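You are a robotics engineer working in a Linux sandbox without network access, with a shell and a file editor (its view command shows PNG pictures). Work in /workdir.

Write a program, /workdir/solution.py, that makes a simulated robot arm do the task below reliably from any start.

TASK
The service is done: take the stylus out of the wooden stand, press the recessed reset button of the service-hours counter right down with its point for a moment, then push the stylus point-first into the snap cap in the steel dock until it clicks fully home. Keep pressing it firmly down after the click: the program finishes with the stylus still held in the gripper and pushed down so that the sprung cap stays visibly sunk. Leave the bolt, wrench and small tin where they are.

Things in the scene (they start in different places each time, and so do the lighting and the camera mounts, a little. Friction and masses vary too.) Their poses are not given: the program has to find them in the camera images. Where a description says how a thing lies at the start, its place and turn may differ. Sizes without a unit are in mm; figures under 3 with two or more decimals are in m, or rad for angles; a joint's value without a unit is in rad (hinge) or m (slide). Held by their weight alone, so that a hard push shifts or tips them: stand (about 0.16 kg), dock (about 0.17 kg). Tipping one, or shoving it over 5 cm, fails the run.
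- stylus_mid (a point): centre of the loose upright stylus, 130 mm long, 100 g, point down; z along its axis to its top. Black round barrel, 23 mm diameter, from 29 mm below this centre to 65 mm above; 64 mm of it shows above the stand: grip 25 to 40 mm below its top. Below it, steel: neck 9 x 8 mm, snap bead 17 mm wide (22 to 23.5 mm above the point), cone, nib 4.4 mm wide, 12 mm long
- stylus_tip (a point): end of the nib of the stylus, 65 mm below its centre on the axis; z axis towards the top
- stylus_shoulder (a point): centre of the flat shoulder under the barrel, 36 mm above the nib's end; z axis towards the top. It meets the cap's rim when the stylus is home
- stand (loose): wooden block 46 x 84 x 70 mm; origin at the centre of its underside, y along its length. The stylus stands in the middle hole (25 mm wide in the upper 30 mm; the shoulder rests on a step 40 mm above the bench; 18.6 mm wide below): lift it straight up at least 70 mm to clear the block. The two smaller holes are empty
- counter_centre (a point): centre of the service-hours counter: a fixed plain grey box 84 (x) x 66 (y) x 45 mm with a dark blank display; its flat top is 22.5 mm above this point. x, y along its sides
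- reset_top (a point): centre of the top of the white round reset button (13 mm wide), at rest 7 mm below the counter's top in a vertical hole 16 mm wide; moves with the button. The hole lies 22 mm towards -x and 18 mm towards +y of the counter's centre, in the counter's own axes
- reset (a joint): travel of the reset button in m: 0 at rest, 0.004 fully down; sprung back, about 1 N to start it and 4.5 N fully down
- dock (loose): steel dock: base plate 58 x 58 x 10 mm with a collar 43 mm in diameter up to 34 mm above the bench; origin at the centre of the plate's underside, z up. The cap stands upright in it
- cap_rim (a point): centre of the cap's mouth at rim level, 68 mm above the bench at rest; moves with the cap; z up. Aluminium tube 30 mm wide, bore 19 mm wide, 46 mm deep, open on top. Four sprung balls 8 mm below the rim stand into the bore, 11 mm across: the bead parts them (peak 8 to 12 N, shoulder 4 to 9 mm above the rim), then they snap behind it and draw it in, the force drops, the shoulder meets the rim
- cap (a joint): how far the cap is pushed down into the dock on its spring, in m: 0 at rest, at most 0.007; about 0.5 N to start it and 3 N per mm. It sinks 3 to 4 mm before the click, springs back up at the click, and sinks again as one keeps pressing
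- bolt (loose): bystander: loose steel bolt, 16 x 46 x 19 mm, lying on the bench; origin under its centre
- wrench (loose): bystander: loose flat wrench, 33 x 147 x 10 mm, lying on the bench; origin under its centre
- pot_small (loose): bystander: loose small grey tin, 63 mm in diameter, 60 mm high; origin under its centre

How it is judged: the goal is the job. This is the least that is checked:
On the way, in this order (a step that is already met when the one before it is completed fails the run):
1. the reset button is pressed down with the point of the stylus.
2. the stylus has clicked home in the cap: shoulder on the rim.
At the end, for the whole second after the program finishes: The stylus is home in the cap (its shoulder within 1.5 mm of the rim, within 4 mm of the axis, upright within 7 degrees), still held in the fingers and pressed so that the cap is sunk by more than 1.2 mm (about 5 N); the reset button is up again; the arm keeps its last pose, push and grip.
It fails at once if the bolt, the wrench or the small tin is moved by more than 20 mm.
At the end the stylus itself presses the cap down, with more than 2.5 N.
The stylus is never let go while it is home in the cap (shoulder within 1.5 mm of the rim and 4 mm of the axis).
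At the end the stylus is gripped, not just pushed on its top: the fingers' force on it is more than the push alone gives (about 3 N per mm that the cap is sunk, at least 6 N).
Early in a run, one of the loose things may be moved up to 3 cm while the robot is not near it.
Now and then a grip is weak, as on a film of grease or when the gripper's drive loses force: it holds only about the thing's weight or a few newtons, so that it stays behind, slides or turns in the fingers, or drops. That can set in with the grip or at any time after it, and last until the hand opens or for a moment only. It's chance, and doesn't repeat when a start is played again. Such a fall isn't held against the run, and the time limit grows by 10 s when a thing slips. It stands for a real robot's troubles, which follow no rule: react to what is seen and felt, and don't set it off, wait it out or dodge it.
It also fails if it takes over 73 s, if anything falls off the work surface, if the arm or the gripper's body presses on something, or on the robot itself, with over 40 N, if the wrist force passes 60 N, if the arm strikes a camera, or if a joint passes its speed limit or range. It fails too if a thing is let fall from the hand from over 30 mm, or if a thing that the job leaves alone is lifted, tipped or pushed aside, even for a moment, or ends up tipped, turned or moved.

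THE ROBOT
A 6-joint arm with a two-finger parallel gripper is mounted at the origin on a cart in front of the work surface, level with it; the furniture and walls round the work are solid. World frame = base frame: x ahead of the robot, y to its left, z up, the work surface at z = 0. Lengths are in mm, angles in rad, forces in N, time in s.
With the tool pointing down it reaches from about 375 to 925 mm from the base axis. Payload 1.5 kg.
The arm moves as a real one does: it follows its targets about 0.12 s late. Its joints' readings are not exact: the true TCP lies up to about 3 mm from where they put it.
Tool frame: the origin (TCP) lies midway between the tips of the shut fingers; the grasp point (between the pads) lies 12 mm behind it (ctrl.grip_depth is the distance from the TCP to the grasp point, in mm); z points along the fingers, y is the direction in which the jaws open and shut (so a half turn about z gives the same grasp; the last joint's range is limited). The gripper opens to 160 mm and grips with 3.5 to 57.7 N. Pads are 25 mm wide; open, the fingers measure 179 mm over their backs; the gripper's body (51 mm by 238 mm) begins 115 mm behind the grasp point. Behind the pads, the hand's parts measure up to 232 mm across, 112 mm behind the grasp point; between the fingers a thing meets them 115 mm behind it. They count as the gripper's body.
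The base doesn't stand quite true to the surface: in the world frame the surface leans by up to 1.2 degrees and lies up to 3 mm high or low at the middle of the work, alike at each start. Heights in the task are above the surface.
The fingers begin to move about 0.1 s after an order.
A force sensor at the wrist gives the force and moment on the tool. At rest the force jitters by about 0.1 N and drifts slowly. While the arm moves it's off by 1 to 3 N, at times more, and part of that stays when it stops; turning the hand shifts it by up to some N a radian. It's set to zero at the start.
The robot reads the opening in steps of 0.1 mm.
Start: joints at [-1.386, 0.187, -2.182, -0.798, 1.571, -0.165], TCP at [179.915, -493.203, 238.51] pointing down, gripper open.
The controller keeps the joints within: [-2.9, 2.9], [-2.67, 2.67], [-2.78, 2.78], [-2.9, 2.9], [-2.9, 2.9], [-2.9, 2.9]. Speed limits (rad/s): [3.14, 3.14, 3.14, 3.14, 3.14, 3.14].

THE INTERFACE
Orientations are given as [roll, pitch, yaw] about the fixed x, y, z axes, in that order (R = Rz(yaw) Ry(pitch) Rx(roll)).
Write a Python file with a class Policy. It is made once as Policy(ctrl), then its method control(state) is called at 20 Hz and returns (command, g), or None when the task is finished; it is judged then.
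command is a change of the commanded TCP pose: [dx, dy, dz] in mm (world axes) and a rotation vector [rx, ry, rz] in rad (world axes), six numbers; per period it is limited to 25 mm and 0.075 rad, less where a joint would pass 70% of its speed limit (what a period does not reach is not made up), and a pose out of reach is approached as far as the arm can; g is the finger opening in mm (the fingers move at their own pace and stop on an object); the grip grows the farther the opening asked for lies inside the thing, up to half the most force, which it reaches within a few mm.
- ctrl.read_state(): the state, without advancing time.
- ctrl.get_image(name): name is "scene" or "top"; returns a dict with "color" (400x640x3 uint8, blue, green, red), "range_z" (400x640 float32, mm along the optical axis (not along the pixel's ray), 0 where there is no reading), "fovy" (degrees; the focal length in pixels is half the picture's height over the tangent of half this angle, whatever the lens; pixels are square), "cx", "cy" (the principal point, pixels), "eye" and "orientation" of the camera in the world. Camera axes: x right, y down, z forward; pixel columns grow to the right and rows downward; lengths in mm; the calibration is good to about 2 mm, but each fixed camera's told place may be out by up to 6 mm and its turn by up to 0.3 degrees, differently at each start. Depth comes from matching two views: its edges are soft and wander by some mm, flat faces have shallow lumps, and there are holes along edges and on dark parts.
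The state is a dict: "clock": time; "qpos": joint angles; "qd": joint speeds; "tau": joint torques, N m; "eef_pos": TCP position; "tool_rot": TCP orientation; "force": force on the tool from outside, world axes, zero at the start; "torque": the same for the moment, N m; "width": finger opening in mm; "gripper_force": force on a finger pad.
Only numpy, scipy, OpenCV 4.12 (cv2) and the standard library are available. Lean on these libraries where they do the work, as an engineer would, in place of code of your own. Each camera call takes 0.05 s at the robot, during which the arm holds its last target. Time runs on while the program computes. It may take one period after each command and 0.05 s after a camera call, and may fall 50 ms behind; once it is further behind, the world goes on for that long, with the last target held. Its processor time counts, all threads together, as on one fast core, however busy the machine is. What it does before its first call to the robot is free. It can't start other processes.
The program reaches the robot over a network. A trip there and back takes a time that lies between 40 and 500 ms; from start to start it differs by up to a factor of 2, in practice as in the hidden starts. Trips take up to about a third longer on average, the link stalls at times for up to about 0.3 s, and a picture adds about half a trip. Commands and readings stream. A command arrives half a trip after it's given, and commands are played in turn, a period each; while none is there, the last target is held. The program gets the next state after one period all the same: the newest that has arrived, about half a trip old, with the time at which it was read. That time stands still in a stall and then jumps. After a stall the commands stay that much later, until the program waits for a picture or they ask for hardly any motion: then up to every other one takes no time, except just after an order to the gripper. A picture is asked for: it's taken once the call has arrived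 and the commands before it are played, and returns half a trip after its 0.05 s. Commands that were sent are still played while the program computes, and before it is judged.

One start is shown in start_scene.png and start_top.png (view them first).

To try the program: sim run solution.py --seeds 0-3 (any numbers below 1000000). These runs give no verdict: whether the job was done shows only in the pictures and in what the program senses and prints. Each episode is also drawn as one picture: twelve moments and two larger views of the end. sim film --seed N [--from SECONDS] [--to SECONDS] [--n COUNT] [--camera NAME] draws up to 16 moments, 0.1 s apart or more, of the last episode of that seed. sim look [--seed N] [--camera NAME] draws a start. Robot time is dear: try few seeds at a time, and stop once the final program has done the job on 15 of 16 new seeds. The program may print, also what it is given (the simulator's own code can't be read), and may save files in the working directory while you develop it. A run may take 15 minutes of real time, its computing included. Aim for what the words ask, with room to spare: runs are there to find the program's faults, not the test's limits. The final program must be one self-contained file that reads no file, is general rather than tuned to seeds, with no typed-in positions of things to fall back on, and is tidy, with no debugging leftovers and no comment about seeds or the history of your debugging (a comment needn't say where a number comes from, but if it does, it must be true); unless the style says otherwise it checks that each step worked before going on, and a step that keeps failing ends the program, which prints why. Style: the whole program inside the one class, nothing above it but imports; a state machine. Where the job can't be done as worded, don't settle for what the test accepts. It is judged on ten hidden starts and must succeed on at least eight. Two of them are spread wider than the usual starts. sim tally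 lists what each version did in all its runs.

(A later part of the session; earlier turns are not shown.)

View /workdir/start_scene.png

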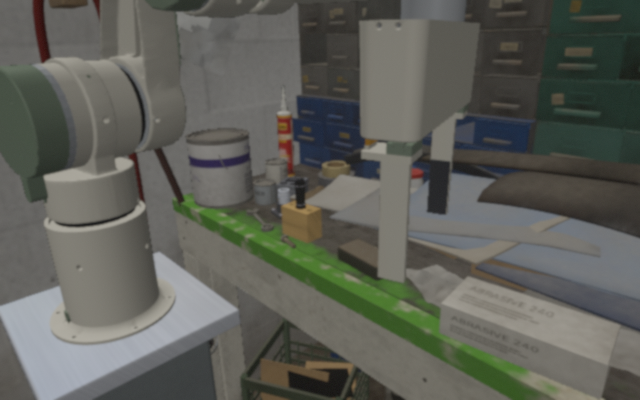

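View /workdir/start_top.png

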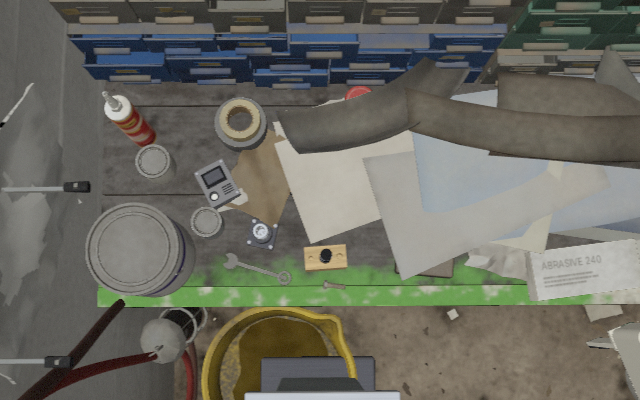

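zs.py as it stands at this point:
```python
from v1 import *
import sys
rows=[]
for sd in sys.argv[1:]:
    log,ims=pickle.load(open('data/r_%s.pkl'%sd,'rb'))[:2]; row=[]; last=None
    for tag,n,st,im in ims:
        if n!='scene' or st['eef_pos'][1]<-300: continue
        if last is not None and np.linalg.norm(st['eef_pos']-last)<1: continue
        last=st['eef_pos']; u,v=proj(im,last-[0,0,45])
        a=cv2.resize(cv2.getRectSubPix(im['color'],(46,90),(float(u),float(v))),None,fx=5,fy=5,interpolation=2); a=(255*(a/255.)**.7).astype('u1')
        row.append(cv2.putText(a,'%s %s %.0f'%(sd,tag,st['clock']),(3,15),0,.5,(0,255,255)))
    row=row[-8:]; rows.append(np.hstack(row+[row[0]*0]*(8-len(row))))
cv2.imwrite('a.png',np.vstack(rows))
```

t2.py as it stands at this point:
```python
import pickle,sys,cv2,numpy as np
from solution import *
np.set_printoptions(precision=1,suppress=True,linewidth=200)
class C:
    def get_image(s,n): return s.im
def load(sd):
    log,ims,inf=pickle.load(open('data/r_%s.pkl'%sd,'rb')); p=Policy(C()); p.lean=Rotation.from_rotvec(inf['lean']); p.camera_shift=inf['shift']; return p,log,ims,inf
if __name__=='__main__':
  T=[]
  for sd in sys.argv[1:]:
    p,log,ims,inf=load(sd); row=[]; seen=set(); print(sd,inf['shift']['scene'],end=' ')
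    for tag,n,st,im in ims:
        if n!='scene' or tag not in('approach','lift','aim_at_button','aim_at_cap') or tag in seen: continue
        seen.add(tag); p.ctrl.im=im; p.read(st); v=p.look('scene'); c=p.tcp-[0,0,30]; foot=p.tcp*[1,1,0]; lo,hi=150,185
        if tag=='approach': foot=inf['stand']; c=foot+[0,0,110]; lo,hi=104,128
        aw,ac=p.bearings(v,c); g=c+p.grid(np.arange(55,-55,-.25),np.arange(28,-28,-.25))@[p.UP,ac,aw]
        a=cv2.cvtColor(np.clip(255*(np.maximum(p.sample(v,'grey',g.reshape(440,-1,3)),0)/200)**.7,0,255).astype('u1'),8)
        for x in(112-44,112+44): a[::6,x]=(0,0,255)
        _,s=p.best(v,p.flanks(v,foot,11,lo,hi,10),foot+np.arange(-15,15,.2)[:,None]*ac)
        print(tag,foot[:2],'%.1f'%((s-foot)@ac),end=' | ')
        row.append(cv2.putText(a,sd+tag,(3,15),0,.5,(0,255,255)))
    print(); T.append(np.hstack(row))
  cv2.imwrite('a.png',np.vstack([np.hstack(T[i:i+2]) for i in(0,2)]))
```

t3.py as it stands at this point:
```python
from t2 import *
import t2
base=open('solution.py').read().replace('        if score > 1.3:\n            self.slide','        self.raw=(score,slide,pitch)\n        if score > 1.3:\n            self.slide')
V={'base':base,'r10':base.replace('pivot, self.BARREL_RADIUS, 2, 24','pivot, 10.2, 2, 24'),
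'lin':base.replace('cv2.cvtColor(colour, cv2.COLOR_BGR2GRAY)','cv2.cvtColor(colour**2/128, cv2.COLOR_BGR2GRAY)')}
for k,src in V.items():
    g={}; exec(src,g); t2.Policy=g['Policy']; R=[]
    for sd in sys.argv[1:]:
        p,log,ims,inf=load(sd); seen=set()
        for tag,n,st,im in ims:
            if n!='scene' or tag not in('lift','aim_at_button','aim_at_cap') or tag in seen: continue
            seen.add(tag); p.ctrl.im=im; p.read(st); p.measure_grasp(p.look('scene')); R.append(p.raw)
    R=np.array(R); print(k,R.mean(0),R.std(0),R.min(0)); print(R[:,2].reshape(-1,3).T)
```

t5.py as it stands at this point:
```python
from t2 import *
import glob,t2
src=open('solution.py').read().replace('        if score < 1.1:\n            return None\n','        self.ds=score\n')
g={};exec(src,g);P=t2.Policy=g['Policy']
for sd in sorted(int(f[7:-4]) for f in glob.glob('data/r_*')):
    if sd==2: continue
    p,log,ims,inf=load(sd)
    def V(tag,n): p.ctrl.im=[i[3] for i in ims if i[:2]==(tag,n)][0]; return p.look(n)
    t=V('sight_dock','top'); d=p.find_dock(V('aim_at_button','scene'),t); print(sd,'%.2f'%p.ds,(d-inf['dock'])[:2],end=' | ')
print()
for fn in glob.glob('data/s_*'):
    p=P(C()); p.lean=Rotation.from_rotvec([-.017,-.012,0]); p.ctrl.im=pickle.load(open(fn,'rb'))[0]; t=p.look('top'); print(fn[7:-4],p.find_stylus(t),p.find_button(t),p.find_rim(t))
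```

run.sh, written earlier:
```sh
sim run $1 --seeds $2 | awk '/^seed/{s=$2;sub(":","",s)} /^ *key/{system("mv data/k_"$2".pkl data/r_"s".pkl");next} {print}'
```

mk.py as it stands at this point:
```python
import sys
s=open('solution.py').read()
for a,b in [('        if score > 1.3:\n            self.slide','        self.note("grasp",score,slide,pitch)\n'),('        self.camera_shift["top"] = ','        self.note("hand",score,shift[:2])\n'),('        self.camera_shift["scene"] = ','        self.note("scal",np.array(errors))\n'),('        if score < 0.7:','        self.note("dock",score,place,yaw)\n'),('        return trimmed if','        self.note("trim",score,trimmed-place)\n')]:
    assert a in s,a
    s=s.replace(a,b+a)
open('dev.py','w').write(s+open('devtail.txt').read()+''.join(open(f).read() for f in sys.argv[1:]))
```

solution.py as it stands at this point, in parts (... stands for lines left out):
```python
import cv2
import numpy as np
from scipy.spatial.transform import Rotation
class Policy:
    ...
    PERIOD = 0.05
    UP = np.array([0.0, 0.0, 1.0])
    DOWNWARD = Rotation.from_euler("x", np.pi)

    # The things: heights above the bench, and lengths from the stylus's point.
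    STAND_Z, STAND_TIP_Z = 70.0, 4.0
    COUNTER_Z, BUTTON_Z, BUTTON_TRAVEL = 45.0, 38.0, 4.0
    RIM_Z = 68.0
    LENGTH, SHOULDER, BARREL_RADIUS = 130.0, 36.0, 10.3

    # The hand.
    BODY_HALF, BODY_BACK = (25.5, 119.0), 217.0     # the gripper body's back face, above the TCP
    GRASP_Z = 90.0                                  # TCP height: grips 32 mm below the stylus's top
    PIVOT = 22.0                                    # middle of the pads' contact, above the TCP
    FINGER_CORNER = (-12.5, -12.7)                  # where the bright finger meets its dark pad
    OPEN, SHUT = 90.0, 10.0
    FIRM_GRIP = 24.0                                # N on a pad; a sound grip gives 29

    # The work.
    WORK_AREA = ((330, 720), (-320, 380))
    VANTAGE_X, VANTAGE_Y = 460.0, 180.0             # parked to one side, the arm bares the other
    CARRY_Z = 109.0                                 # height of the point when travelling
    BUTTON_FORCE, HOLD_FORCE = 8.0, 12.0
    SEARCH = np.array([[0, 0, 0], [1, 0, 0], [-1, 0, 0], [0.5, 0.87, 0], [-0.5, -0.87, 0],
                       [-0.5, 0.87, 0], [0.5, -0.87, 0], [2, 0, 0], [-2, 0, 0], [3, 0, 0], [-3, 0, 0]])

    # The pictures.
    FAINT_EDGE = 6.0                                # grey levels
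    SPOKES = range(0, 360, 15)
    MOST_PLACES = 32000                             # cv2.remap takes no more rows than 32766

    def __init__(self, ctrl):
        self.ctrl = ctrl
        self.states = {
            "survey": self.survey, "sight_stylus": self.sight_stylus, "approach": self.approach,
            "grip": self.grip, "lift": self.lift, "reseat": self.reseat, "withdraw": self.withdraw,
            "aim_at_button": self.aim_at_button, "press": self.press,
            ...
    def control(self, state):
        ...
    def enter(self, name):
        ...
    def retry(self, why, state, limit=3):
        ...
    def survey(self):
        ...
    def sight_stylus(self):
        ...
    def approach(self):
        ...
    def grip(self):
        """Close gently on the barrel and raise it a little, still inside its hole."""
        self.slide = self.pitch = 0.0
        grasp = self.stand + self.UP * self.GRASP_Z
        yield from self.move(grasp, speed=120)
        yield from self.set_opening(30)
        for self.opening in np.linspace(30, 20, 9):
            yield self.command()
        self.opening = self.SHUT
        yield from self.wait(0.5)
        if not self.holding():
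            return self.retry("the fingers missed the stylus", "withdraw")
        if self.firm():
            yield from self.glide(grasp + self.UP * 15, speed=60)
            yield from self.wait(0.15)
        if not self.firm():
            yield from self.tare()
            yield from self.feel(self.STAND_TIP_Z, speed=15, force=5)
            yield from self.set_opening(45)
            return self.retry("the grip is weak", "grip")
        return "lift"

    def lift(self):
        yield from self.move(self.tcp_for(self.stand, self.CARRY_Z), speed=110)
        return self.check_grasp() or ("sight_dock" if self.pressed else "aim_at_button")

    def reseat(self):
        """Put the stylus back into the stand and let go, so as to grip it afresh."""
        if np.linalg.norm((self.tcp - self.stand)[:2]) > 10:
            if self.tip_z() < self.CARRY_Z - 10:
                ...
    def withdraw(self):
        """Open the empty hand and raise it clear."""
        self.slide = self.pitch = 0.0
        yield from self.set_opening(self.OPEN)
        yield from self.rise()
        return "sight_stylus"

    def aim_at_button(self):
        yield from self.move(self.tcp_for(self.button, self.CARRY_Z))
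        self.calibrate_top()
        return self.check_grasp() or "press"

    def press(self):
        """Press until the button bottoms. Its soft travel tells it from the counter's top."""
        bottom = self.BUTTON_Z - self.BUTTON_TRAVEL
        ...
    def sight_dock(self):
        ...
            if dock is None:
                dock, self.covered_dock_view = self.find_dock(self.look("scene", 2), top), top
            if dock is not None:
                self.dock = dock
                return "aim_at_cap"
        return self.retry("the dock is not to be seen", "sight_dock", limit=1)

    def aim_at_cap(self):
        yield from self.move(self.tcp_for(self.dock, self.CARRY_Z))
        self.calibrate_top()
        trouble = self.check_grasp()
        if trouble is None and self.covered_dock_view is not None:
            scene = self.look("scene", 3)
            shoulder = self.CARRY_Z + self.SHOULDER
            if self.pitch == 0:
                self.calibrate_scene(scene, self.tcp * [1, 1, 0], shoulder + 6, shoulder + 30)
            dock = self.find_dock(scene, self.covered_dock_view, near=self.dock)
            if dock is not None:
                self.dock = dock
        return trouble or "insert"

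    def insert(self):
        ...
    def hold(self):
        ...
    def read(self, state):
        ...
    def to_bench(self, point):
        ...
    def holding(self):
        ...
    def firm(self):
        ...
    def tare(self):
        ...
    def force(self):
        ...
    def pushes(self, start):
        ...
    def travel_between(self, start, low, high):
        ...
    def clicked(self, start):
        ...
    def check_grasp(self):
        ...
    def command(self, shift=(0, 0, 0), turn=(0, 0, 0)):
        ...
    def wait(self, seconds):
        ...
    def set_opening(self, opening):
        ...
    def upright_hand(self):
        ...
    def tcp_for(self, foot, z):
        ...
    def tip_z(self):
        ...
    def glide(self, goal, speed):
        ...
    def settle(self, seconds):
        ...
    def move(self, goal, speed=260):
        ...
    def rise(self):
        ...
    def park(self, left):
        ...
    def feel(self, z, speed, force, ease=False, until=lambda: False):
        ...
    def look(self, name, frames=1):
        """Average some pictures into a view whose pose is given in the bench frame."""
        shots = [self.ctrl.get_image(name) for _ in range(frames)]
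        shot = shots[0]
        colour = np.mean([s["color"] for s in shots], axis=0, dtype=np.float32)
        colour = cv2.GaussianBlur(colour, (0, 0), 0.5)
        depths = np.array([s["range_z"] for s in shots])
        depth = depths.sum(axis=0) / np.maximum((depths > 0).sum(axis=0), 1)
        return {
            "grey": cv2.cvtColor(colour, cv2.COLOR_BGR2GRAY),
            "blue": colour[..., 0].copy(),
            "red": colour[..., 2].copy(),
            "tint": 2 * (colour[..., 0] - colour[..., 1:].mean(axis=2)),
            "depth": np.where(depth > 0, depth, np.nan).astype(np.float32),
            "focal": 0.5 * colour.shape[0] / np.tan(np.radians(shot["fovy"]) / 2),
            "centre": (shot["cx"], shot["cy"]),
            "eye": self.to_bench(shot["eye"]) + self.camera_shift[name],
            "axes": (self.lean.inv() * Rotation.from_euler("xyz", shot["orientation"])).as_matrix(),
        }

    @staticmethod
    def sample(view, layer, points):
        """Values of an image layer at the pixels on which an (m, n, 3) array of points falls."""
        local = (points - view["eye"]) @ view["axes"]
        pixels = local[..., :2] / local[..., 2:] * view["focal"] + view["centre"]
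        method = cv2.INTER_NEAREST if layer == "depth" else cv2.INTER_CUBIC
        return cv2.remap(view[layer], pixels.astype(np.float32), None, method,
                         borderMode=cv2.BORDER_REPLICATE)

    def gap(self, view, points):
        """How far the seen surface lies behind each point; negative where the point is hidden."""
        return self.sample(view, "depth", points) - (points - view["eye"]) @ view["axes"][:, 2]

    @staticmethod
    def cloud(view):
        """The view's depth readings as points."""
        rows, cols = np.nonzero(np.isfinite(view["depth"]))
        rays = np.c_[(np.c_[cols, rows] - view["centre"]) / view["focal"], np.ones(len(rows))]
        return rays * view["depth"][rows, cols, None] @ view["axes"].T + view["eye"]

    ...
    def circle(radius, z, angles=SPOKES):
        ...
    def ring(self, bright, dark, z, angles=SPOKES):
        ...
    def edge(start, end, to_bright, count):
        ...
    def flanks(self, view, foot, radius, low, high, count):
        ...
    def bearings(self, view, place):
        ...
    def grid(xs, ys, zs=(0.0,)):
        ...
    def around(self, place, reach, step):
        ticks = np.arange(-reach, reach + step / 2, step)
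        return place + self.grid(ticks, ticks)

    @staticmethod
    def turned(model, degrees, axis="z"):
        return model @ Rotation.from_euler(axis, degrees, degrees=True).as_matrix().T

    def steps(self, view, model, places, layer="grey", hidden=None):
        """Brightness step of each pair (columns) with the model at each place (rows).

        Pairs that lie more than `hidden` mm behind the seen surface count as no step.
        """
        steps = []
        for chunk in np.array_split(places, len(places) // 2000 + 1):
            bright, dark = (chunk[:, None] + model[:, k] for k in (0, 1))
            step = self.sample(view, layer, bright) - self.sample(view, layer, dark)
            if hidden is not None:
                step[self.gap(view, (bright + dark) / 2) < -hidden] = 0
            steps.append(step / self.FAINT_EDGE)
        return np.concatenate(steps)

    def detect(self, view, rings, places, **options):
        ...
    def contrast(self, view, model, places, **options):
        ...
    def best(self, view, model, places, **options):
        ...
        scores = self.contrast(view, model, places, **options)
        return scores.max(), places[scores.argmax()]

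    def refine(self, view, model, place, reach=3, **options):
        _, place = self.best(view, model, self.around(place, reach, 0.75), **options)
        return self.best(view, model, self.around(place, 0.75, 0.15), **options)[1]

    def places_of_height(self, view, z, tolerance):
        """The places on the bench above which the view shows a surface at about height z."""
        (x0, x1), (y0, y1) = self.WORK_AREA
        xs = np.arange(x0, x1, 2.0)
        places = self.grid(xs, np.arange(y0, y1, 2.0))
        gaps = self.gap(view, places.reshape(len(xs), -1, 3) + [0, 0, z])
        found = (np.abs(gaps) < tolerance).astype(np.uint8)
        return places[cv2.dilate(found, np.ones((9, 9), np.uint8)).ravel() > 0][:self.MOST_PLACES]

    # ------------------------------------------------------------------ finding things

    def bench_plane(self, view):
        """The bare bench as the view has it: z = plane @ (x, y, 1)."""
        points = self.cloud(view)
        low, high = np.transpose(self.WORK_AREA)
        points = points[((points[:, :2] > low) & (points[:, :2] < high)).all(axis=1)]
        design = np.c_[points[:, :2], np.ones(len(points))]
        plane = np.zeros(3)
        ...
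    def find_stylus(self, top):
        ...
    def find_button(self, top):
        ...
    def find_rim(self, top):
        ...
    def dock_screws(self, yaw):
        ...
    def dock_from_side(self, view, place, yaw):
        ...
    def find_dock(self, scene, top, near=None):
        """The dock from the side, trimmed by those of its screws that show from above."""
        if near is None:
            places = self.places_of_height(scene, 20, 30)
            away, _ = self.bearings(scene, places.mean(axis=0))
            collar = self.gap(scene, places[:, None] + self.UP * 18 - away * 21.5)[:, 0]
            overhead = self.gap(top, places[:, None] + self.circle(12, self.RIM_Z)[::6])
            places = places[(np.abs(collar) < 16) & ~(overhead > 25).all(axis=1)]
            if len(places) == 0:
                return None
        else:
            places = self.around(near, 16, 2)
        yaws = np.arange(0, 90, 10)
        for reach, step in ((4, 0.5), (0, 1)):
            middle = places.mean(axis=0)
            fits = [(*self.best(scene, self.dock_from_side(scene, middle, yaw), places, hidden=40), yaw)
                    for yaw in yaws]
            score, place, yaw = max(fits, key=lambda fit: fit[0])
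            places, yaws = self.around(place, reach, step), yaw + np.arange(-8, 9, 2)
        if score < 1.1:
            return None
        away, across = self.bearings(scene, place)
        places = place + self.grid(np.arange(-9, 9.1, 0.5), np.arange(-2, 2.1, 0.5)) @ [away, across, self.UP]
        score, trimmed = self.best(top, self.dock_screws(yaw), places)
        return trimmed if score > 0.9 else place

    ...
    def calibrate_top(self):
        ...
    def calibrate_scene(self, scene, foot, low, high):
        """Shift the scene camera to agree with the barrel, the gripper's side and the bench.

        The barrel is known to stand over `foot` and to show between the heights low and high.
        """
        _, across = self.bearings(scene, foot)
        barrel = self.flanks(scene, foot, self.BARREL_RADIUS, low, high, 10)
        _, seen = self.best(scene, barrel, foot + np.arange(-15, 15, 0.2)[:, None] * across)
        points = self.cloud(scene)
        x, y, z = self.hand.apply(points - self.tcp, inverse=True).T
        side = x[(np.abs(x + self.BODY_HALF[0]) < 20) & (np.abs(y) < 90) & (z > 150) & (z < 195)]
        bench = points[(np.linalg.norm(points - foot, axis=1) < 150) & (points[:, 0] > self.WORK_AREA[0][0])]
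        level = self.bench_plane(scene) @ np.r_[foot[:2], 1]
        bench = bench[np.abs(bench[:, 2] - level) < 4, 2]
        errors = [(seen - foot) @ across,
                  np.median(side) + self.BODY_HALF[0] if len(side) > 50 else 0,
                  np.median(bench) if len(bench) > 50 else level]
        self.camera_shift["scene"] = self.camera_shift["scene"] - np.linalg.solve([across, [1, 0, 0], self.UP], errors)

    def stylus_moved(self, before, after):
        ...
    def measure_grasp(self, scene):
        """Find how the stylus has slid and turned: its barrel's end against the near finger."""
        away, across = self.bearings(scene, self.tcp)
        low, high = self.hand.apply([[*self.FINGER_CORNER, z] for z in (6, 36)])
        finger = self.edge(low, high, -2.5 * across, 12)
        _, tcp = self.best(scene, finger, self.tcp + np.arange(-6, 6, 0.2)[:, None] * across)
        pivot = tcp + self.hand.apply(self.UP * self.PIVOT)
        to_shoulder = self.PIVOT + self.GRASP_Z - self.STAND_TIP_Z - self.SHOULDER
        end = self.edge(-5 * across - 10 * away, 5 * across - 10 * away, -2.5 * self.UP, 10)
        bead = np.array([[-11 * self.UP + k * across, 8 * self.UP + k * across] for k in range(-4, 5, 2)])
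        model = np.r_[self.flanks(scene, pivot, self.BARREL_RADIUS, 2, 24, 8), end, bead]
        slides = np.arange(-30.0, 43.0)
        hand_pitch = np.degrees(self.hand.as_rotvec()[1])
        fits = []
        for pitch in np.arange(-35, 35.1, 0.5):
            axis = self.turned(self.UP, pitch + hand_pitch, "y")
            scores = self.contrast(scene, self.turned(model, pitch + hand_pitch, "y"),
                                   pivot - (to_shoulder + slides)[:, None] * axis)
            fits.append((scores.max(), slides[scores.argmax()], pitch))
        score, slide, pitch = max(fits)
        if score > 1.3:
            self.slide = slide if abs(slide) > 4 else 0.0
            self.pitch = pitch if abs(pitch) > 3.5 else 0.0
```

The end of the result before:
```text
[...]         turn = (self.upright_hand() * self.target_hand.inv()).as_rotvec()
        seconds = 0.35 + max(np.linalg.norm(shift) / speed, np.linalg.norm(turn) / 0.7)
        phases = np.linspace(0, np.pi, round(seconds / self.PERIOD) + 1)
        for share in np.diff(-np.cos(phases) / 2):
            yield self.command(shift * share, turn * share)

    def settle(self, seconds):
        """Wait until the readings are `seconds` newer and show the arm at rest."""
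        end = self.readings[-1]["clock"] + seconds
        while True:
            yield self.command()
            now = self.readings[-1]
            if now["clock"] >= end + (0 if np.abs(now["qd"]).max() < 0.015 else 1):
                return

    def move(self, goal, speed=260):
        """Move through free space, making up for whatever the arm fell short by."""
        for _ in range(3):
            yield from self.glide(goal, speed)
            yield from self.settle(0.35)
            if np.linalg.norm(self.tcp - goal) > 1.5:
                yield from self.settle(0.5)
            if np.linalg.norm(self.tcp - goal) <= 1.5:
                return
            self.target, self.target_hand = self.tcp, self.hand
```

```bash
cd /workdir; python3 - <<'E'
s=open('solution.py').read()
def rep(a,b):
    global s
    assert s.count(a)==1,(s.count(a),a)
    s=s.replace(a,b)
rep('score < 1.1:','score < 1.05:')
rep('LENGTH, SHOULDER, BARREL_RADIUS = 130.0, 36.0, 10.3','LENGTH, SHOULDER = 130.0, 36.0')
rep('    SPOKES =','    BARREL_RADIUS = 10.3                            # as the dark barrel shows in them\n    SPOKES =')
rep('''        for self.opening in np.linspace(30, 20, 9):
''','''        for opening in np.linspace(30, 20, 9):
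            self.opening = opening
''')
rep('''    def lift(self):
''','''    def lift(self):
        """Draw the stylus straight up out of the stand."""
''')
rep('''    def aim_at_button(self):
''','''    def aim_at_button(self):
        """Hover over the button; touch up the top camera's shift if it makes out the hand."""
''')
rep('''    def aim_at_cap(self):
''','''    def aim_at_cap(self):
        """Hover over the cap; a covered dock is found once more, against the hand above it."""
''')
rep('''    SEARCH =''','''    # Where to feel for a hole, in steps from its expected place. A turned stylus errs along x.
    SEARCH =''')
rep('''# parked to one side, the arm bares the other''','''# parked on one side, it leaves the other in view''')
rep('''        self.camera_shift["scene"] = self.camera_shift["scene"] - np.linalg.solve([across, [1, 0, 0], self.UP], errors)''','''        error = np.linalg.solve([across, [1, 0, 0], self.UP], errors)
        self.camera_shift["scene"] = self.camera_shift["scene"] - error''')
rep('''finding things
''','''finding things
    # The finders return the foot of the thing's axis on the bench, or None.
''')
open('solution.py','w').write(s)
E
sed -i 's/score < 0.7:/score < 1.05:/' mk.py
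cat > after.txt <<'E'

class Policy(Policy):
    def hold(s):
        r=yield from Base.hold(s)
        for i in range(4):
            yield from s.wait(.5); print('after',s.force(),round(s.tip_z(),2),s.readings[-1]['gripper_force'])
        s.measure_grasp(s.look('scene'))
        return r
E
python3 mk.py after.txt; bash run.sh dev.py 43,53,46 | sed 's/ | [0-9.]* >[a-z_]*//g' | grep -v drawn; python3 zs.py 43 53 46; awk 'length>112' solution.py; grep -n "note" solution.py; wc -l solution.py
```

View /workdir/a.png

```text
seed 43: ran (28.53 s, 0.32 s of it while the program computed)
  peaks (forces smoothed over 0.04 s; joint_speed as a share of its limit): {'wrist_N': 11.88, 'joint_speed': 0.44}
  printed:
    13.7 s: the stylus has shifted in the fingers; next: reseat.
    21.7 s: the fingers missed the stylus; next: withdraw.
    25.5 s: the stylus is not upright in its stand; next: sight_stylus.
    Giving up: the stylus is not upright in its stand.
    0.0 stylus 0.95 [540. -58.] | 0.0 button 0.93 [598. 266.] | 0.0 rim 0.86 [572. 112.] | 5.8 stylus 0.95 [540. -58.] | 8.1 hand 2.92 [-1.55 -1.7 ] | 8.1 scal [-2.8   1.67  7.31] | 13.7 grasp 2.27 29.00 -15.50 | 25.5 stylus 0.37 [ 616. -192.] | 26.7 stylus 0.25 [ 594. -298.] | 26.7 end tipz 109.02 [ 0.17 -0.02  0.76] minpad 28.85
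seed 53: ran (36.26 s, 3.38 s of it while the program computed)
  peaks (forces smoothed over 0.04 s; joint_speed as a share of its limit): {'wrist_N': 10.13, 'joint_speed': 0.23}
  printed:
    10.6 s: the grip is weak; next: grip.
    26.6 s: the dock is not to be seen; next: sight_dock.
    Giving up: the dock is not to be seen.
    0.0 stylus 0.95 [562.  18.] | 0.0 button 0.91 [532. 232.] | 0.0 rim 0.73 [ 520. -110.] | 4.7 stylus 0.95 [562.  18.] | 6.7 hand 3.04 [-0.45  4.45] | 6.7 scal [2.4  3.3  1.59] | 14.8 grasp 2.49 1.00 -1.50 | 16.6 hand 3.27 [0.7 0. ] | 16.6 grasp 3.11 -3.00 1.00 | 20.6 travel 3.49 tipz 33.17 [-1.87 -0.41 11.  ] | 23.1 rim 0.44 [666.  86.] | 23.1 rim 0.33 [578.  58.] | 23.1 dock 1.04 [ 523.  -128.5    0. ] 0 | 26.6 rim 0.41 [666.  86.] | 26.6 rim 0.37 [374. 288.] | 26.6 dock 1.03 [ 523.5 -129.     0. ] 0 | 29.9 rim 0.40 [638. 334.] | 29.9 rim 0.36 [580.  58.] | 29.9 dock 1.02 [ 523.5 -129.     0. ] 0 | 33.5 rim 0.41 [666.  86.] | 33.5 rim 0.38 [578.  58.] | 33.5 dock 0.99 [ 523.5 -129.     0. ] 0 | 33.5 end tipz 108.97 [ 0.29  0.29 -0.4 ] minpad 28.85
seed 46: ran (36.72 s, 0.33 s of it while the program computed)
  peaks (forces smoothed over 0.04 s; joint_speed as a share of its limit): {'wrist_N': 13.19, 'joint_speed': 0.33}
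  printed:
    Done: button pressed, stylus clicked home and held down with 13.5 N.
    after [-3.65 -1.02 13.47] 26.68 28.81448943517171
    after [-3.72 -1.03 13.6 ] 26.68 28.814315175404772
    after [-3.67 -1.01 13.46] 26.68 28.814311169553548
    after [-3.68 -1.02 13.49] 26.68 28.814320218516514
    0.0 stylus 0.97 [432.  -6.] | 0.0 button 0.94 [582. 210.] | 0.0 rim 0.89 [462. 188.] | 5.8 stylus 0.97 [432.  -6.] | 7.9 hand 3.17 [-0.15  2.  ] | 7.9 scal [-1.6   1.43 -4.81] | 13.3 grasp 2.61 3.00 1.00 | 15.7 hand 3.36 [-0.7  0.7] | 15.7 grasp 2.62 3.00 2.50 | 20.1 travel 4.01 tipz 31.52 [-2.   -1.02 11.34] | 23.7 rim 0.86 [450. 208.] | 26.3 hand 3.30 [ 0.15 -0.45] | 26.3 grasp 2.58 0.00 3.50 | 35.2 grasp 2.66 -2.00 3.00 | 35.2 end tipz 26.68 [-3.68 -1.02 13.49] minpad 28.79
3 run
        patch = self.stand + self.grid([0], np.arange(-24, 25, 2), np.arange(70, 141, 2)) @ [away, across, self.UP]
726 solution.py
```

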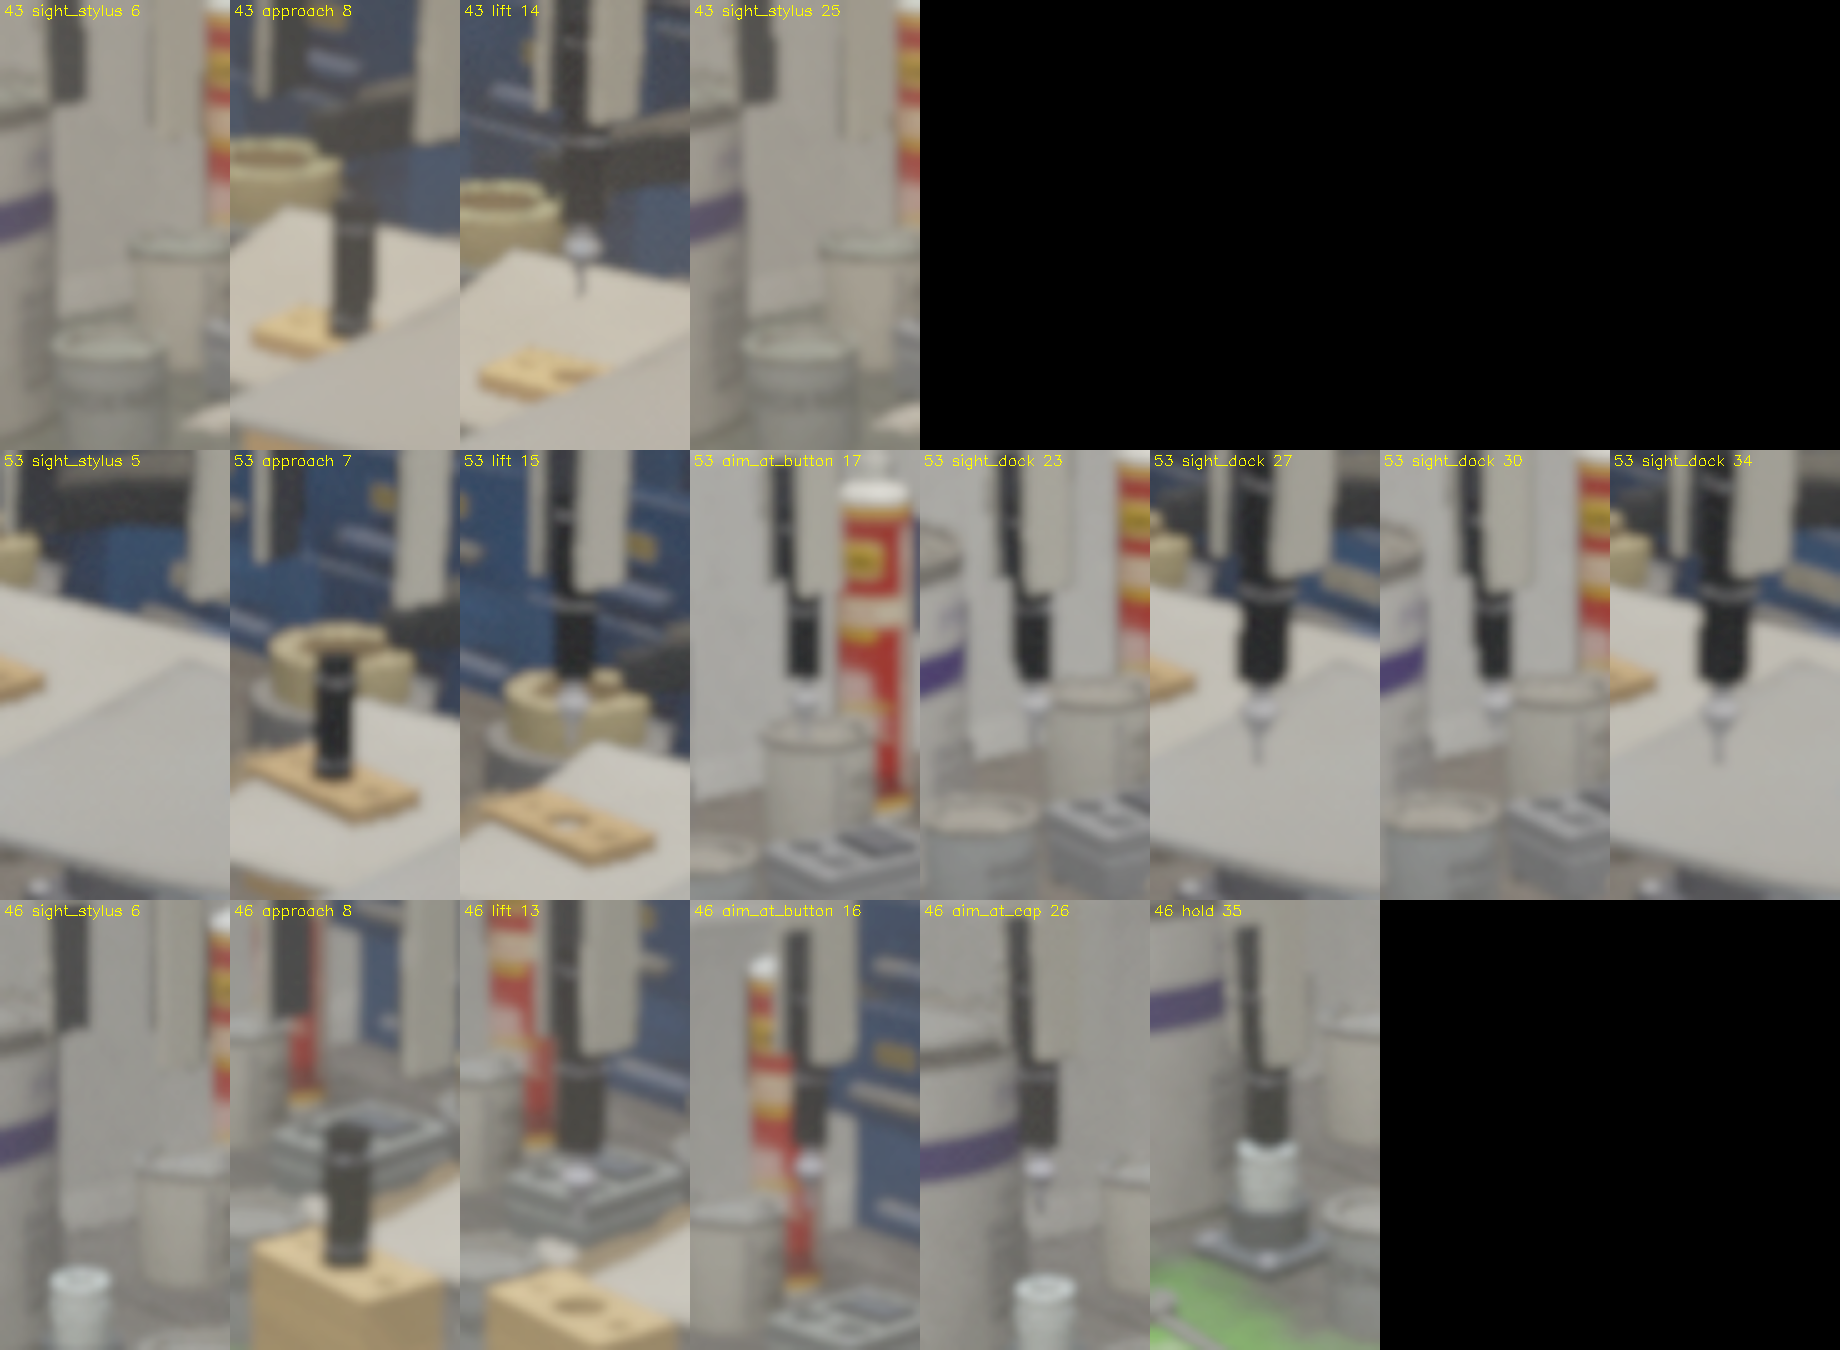

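```bash
cd /workdir; python3 - <<'E'
s=open('solution.py').read()
def rep(a,b):
    global s
    assert s.count(a)==1,(s.count(a),a)
    s=s.replace(a,b)
rep('''            "blue": colour''','''            "peak": colour.max(axis=2),
            "blue": colour''')
rep('behind the seen surface count as no step.','behind the seen surface count as a faint step.')
rep('< -hidden] = 0','< -hidden] = self.FAINT_EDGE')
rep('''            collar = self.gap(scene, places[:, None] + self.UP * 18 - away * 21.5)[:, 0]
''','''            fronts = np.array([self.UP * 18 - away * 21.5, self.UP * 10 - away * 30])
            collar, plate = self.gap(scene, places[:, None] + fronts).T
            in_sight = (np.abs(collar) < 16) | (~(collar > 0) & (np.abs(plate) < 20))
''')
rep('places[(np.abs(collar) < 16) & ~','places[in_sight & ~')
rep('self.places_of_height(scene, 20, 30)','self.places_of_height(scene, 15, 25, spread=40)')
rep('def places_of_height(self, view, z, tolerance):','def places_of_height(self, view, z, tolerance, spread=8):')
rep('The places on the bench above which the view shows a surface at about height z.','The places within `spread` of where the view shows a surface at about height z.')
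rep('''        return places[cv2.dilate(found, np.ones((9, 9), np.uint8)).ravel() > 0][:self.MOST_PLACES]''','''        return places[cv2.dilate(found, np.ones((spread + 1, spread + 1), np.uint8)).ravel() > 0]''')
rep("    MOST_PLACES = 32000                             # cv2.remap takes no more rows than 32766\n","    REMAP_ROWS = 30000                              # cv2.remap limits the size of its maps\n")
rep('''        return cv2.remap(view[layer], pixels.astype(np.float32), None, method,
                         borderMode=cv2.BORDER_REPLICATE)''','''        chunks = np.array_split(pixels.astype(np.float32), len(pixels) // self.REMAP_ROWS + 1)
        return np.concatenate([cv2.remap(view[layer], chunk, None, method, borderMode=cv2.BORDER_REPLICATE)
                               for chunk in chunks])''')
rep('''    @staticmethod
    def sample(view,''','''    def sample(self, view,''')
rep('''        patch = self.stand + self.grid([0], np.arange(-24, 25, 2), np.arange(70, 141, 2)) @ [away, across, self.UP]
''','''        patch = self.grid([0], np.arange(-24, 25, 2), np.arange(70, 141, 2))
        patch = self.stand + patch @ [away, across, self.UP]
''')
a=s.index('            scores = self.contrast(scene, self.turned(model, pitch'); b=s.index('            fits.append((scores.max()')
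s=s[:a]+'''            shoulders = pivot - (to_shoulder + slides)[:, None] * axis
            scores = self.contrast(scene, self.turned(model, pitch + hand_pitch, "y"), shoulders, layer="peak")
            barrel = shoulders[:, None] + np.arange(6, 31, 4)[:, None] * axis
            scores -= 2 * (self.gap(scene, barrel) > 40).mean(axis=1)       # one can't see through it
            change = np.hypot(slides - self.slide, pitch - self.pitch)
            scores -= 0.3 * np.minimum(change / 12, 1)                      # in doubt, it hasn't moved
'''+s[b:]
open('solution.py','w').write(s)
E
cat > t3.py <<'E'
from t2 import *
import t2,glob
base=open('solution.py').read().replace('        if score > 1.3:\n            self.slide','        self.raw=(score,slide,pitch,score-max(f[0] for f in fits if abs(f[1]-slide)>7 or abs(f[2]-pitch)>6))\n        if score > 1.3:\n            self.slide')
V={'base':base,'grey':base.replace('layer="peak"','layer="grey"'),'noprior':base.replace('0.3 * np.minimum','0 * np.minimum')}
D=[]
for f in sorted(glob.glob('data/r_*')):
    if f=='data/r_2.pkl': continue
    p,log,ims,inf=load(f[7:-4]); seen=set()
    for tag,n,st,im in ims:
        if n=='scene' and tag in('lift','aim_at_button','aim_at_cap','sight_dock','reseat') and tag not in seen: seen.add(tag); D.append((f[7:-4],tag,st,im,inf))
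for k,src in V.items():
    g={}; exec(src,g); R=[]
    for sd,tag,st,im,inf in D:
        p=g['Policy'](C()); p.lean=Rotation.from_rotvec(inf['lean']); p.camera_shift=inf['shift']; p.ctrl.im=im; p.read(st); p.measure_grasp(p.look('scene'))
        if abs(p.raw[1])>3 or abs(p.raw[2])>2.5 or p.raw[3]<.4 or sd=='43': print('  ',sd,tag,np.array(p.raw))
        if tag!='reseat': R.append(p.raw)
    R=np.array(R); print(k,len(R),R.mean(0),R.std(0),R.min(0),R.max(0))
E
python3 t3.py; sed -i 's/score < 1.1:/score < 1.05:/; s/if sd==2/if sd in(2,43)/; /^for fn/,$d' t5.py; time python3 t5.py
```

```text
   3 reseat [ 2.8 -2.  14.   0.5]
   43 lift [ 2.   3.  -0.5  0.5]
   46 aim_at_cap [2.6 0.  3.  0.9]
base 96 [ 2.9 -0.2  0.1  0.8] [0.2 0.8 0.8 0.1] [ 2.  -3.  -1.5  0.4] [3.5 3.  3.  1.3]
   21 aim_at_cap [2.5 0.  0.  0.3]
   3 reseat [ 2.7 -2.  14.   0.5]
   43 lift [2.  1.  0.  0.6]
   46 aim_at_cap [2.5 0.  3.  0.8]
grey 96 [ 2.8 -0.1  0.1  0.8] [0.3 0.8 0.8 0.2] [ 2.  -3.  -2.   0.3] [3.5 2.  3.  1.4]
   111 aim_at_button [ 3.  -4.  -1.5  0.6]
   21 aim_at_cap [2.8 1.  0.5 0.4]
   3 reseat [ 3.1 -2.  14.   0.6]
   43 lift [ 2.1  5.  -1.   0.3]
   46 aim_at_cap [2.7 0.  3.5 0.8]
noprior 96 [ 2.9 -0.3  0.2  0.7] [0.2 1.5 1.2 0.1] [ 2.1 -4.  -2.5  0.3] [3.5 5.  3.5 1. ]
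0 1.38 [-0.  -0.8] | 1 0.95 [164.6 106. ] | 3 1.59 [-0.5 -0.8] | 4 1.46 [-0.7 -1.1] | 5 2.16 [-6.4  7.8] | 6 1.90 [ 0.  -0.5] | 10 1.14 [ 0.  -0.3] | 12 1.67 [-0.3 -0.1] | 15 2.16 [1.5 0.2] | 18 1.43 [-0.6 -1.4] | 21 1.64 [-2.  -2.5] | 25 1.37 [0.5 3.3] | 35 2.03 [-0.8 -0.1] | 38 2.03 [-1.  -1.5] | 46 1.44 [-0.1  0. ] | 51 1.67 [0.3 0.8] | 53 1.48 [  4.  -21.9] | 57 2.13 [0.1 0.1] | 100 1.87 [-0.8 -2.5] | 101 1.06 [141.9 112.4] | 102 1.31 [-2.6 -1.5] | 103 2.02 [ 0.3 -0.3] | 104 1.82 [-0.1 -0.2] | 105 1.39 [-0.7 -0.9] | 106 1.91 [0.5 0.5] | 107 1.78 [-0.5  0.2] | 108 1.75 [ 0.2 -0.3] | 109 1.99 [ 0.2 -0.5] | 110 1.41 [-0.9  0.5] | 111 1.88 [ 0.5 -0.4] | 

real	0m40.717s
user	0m40.166s
sys	0m7.281s
```

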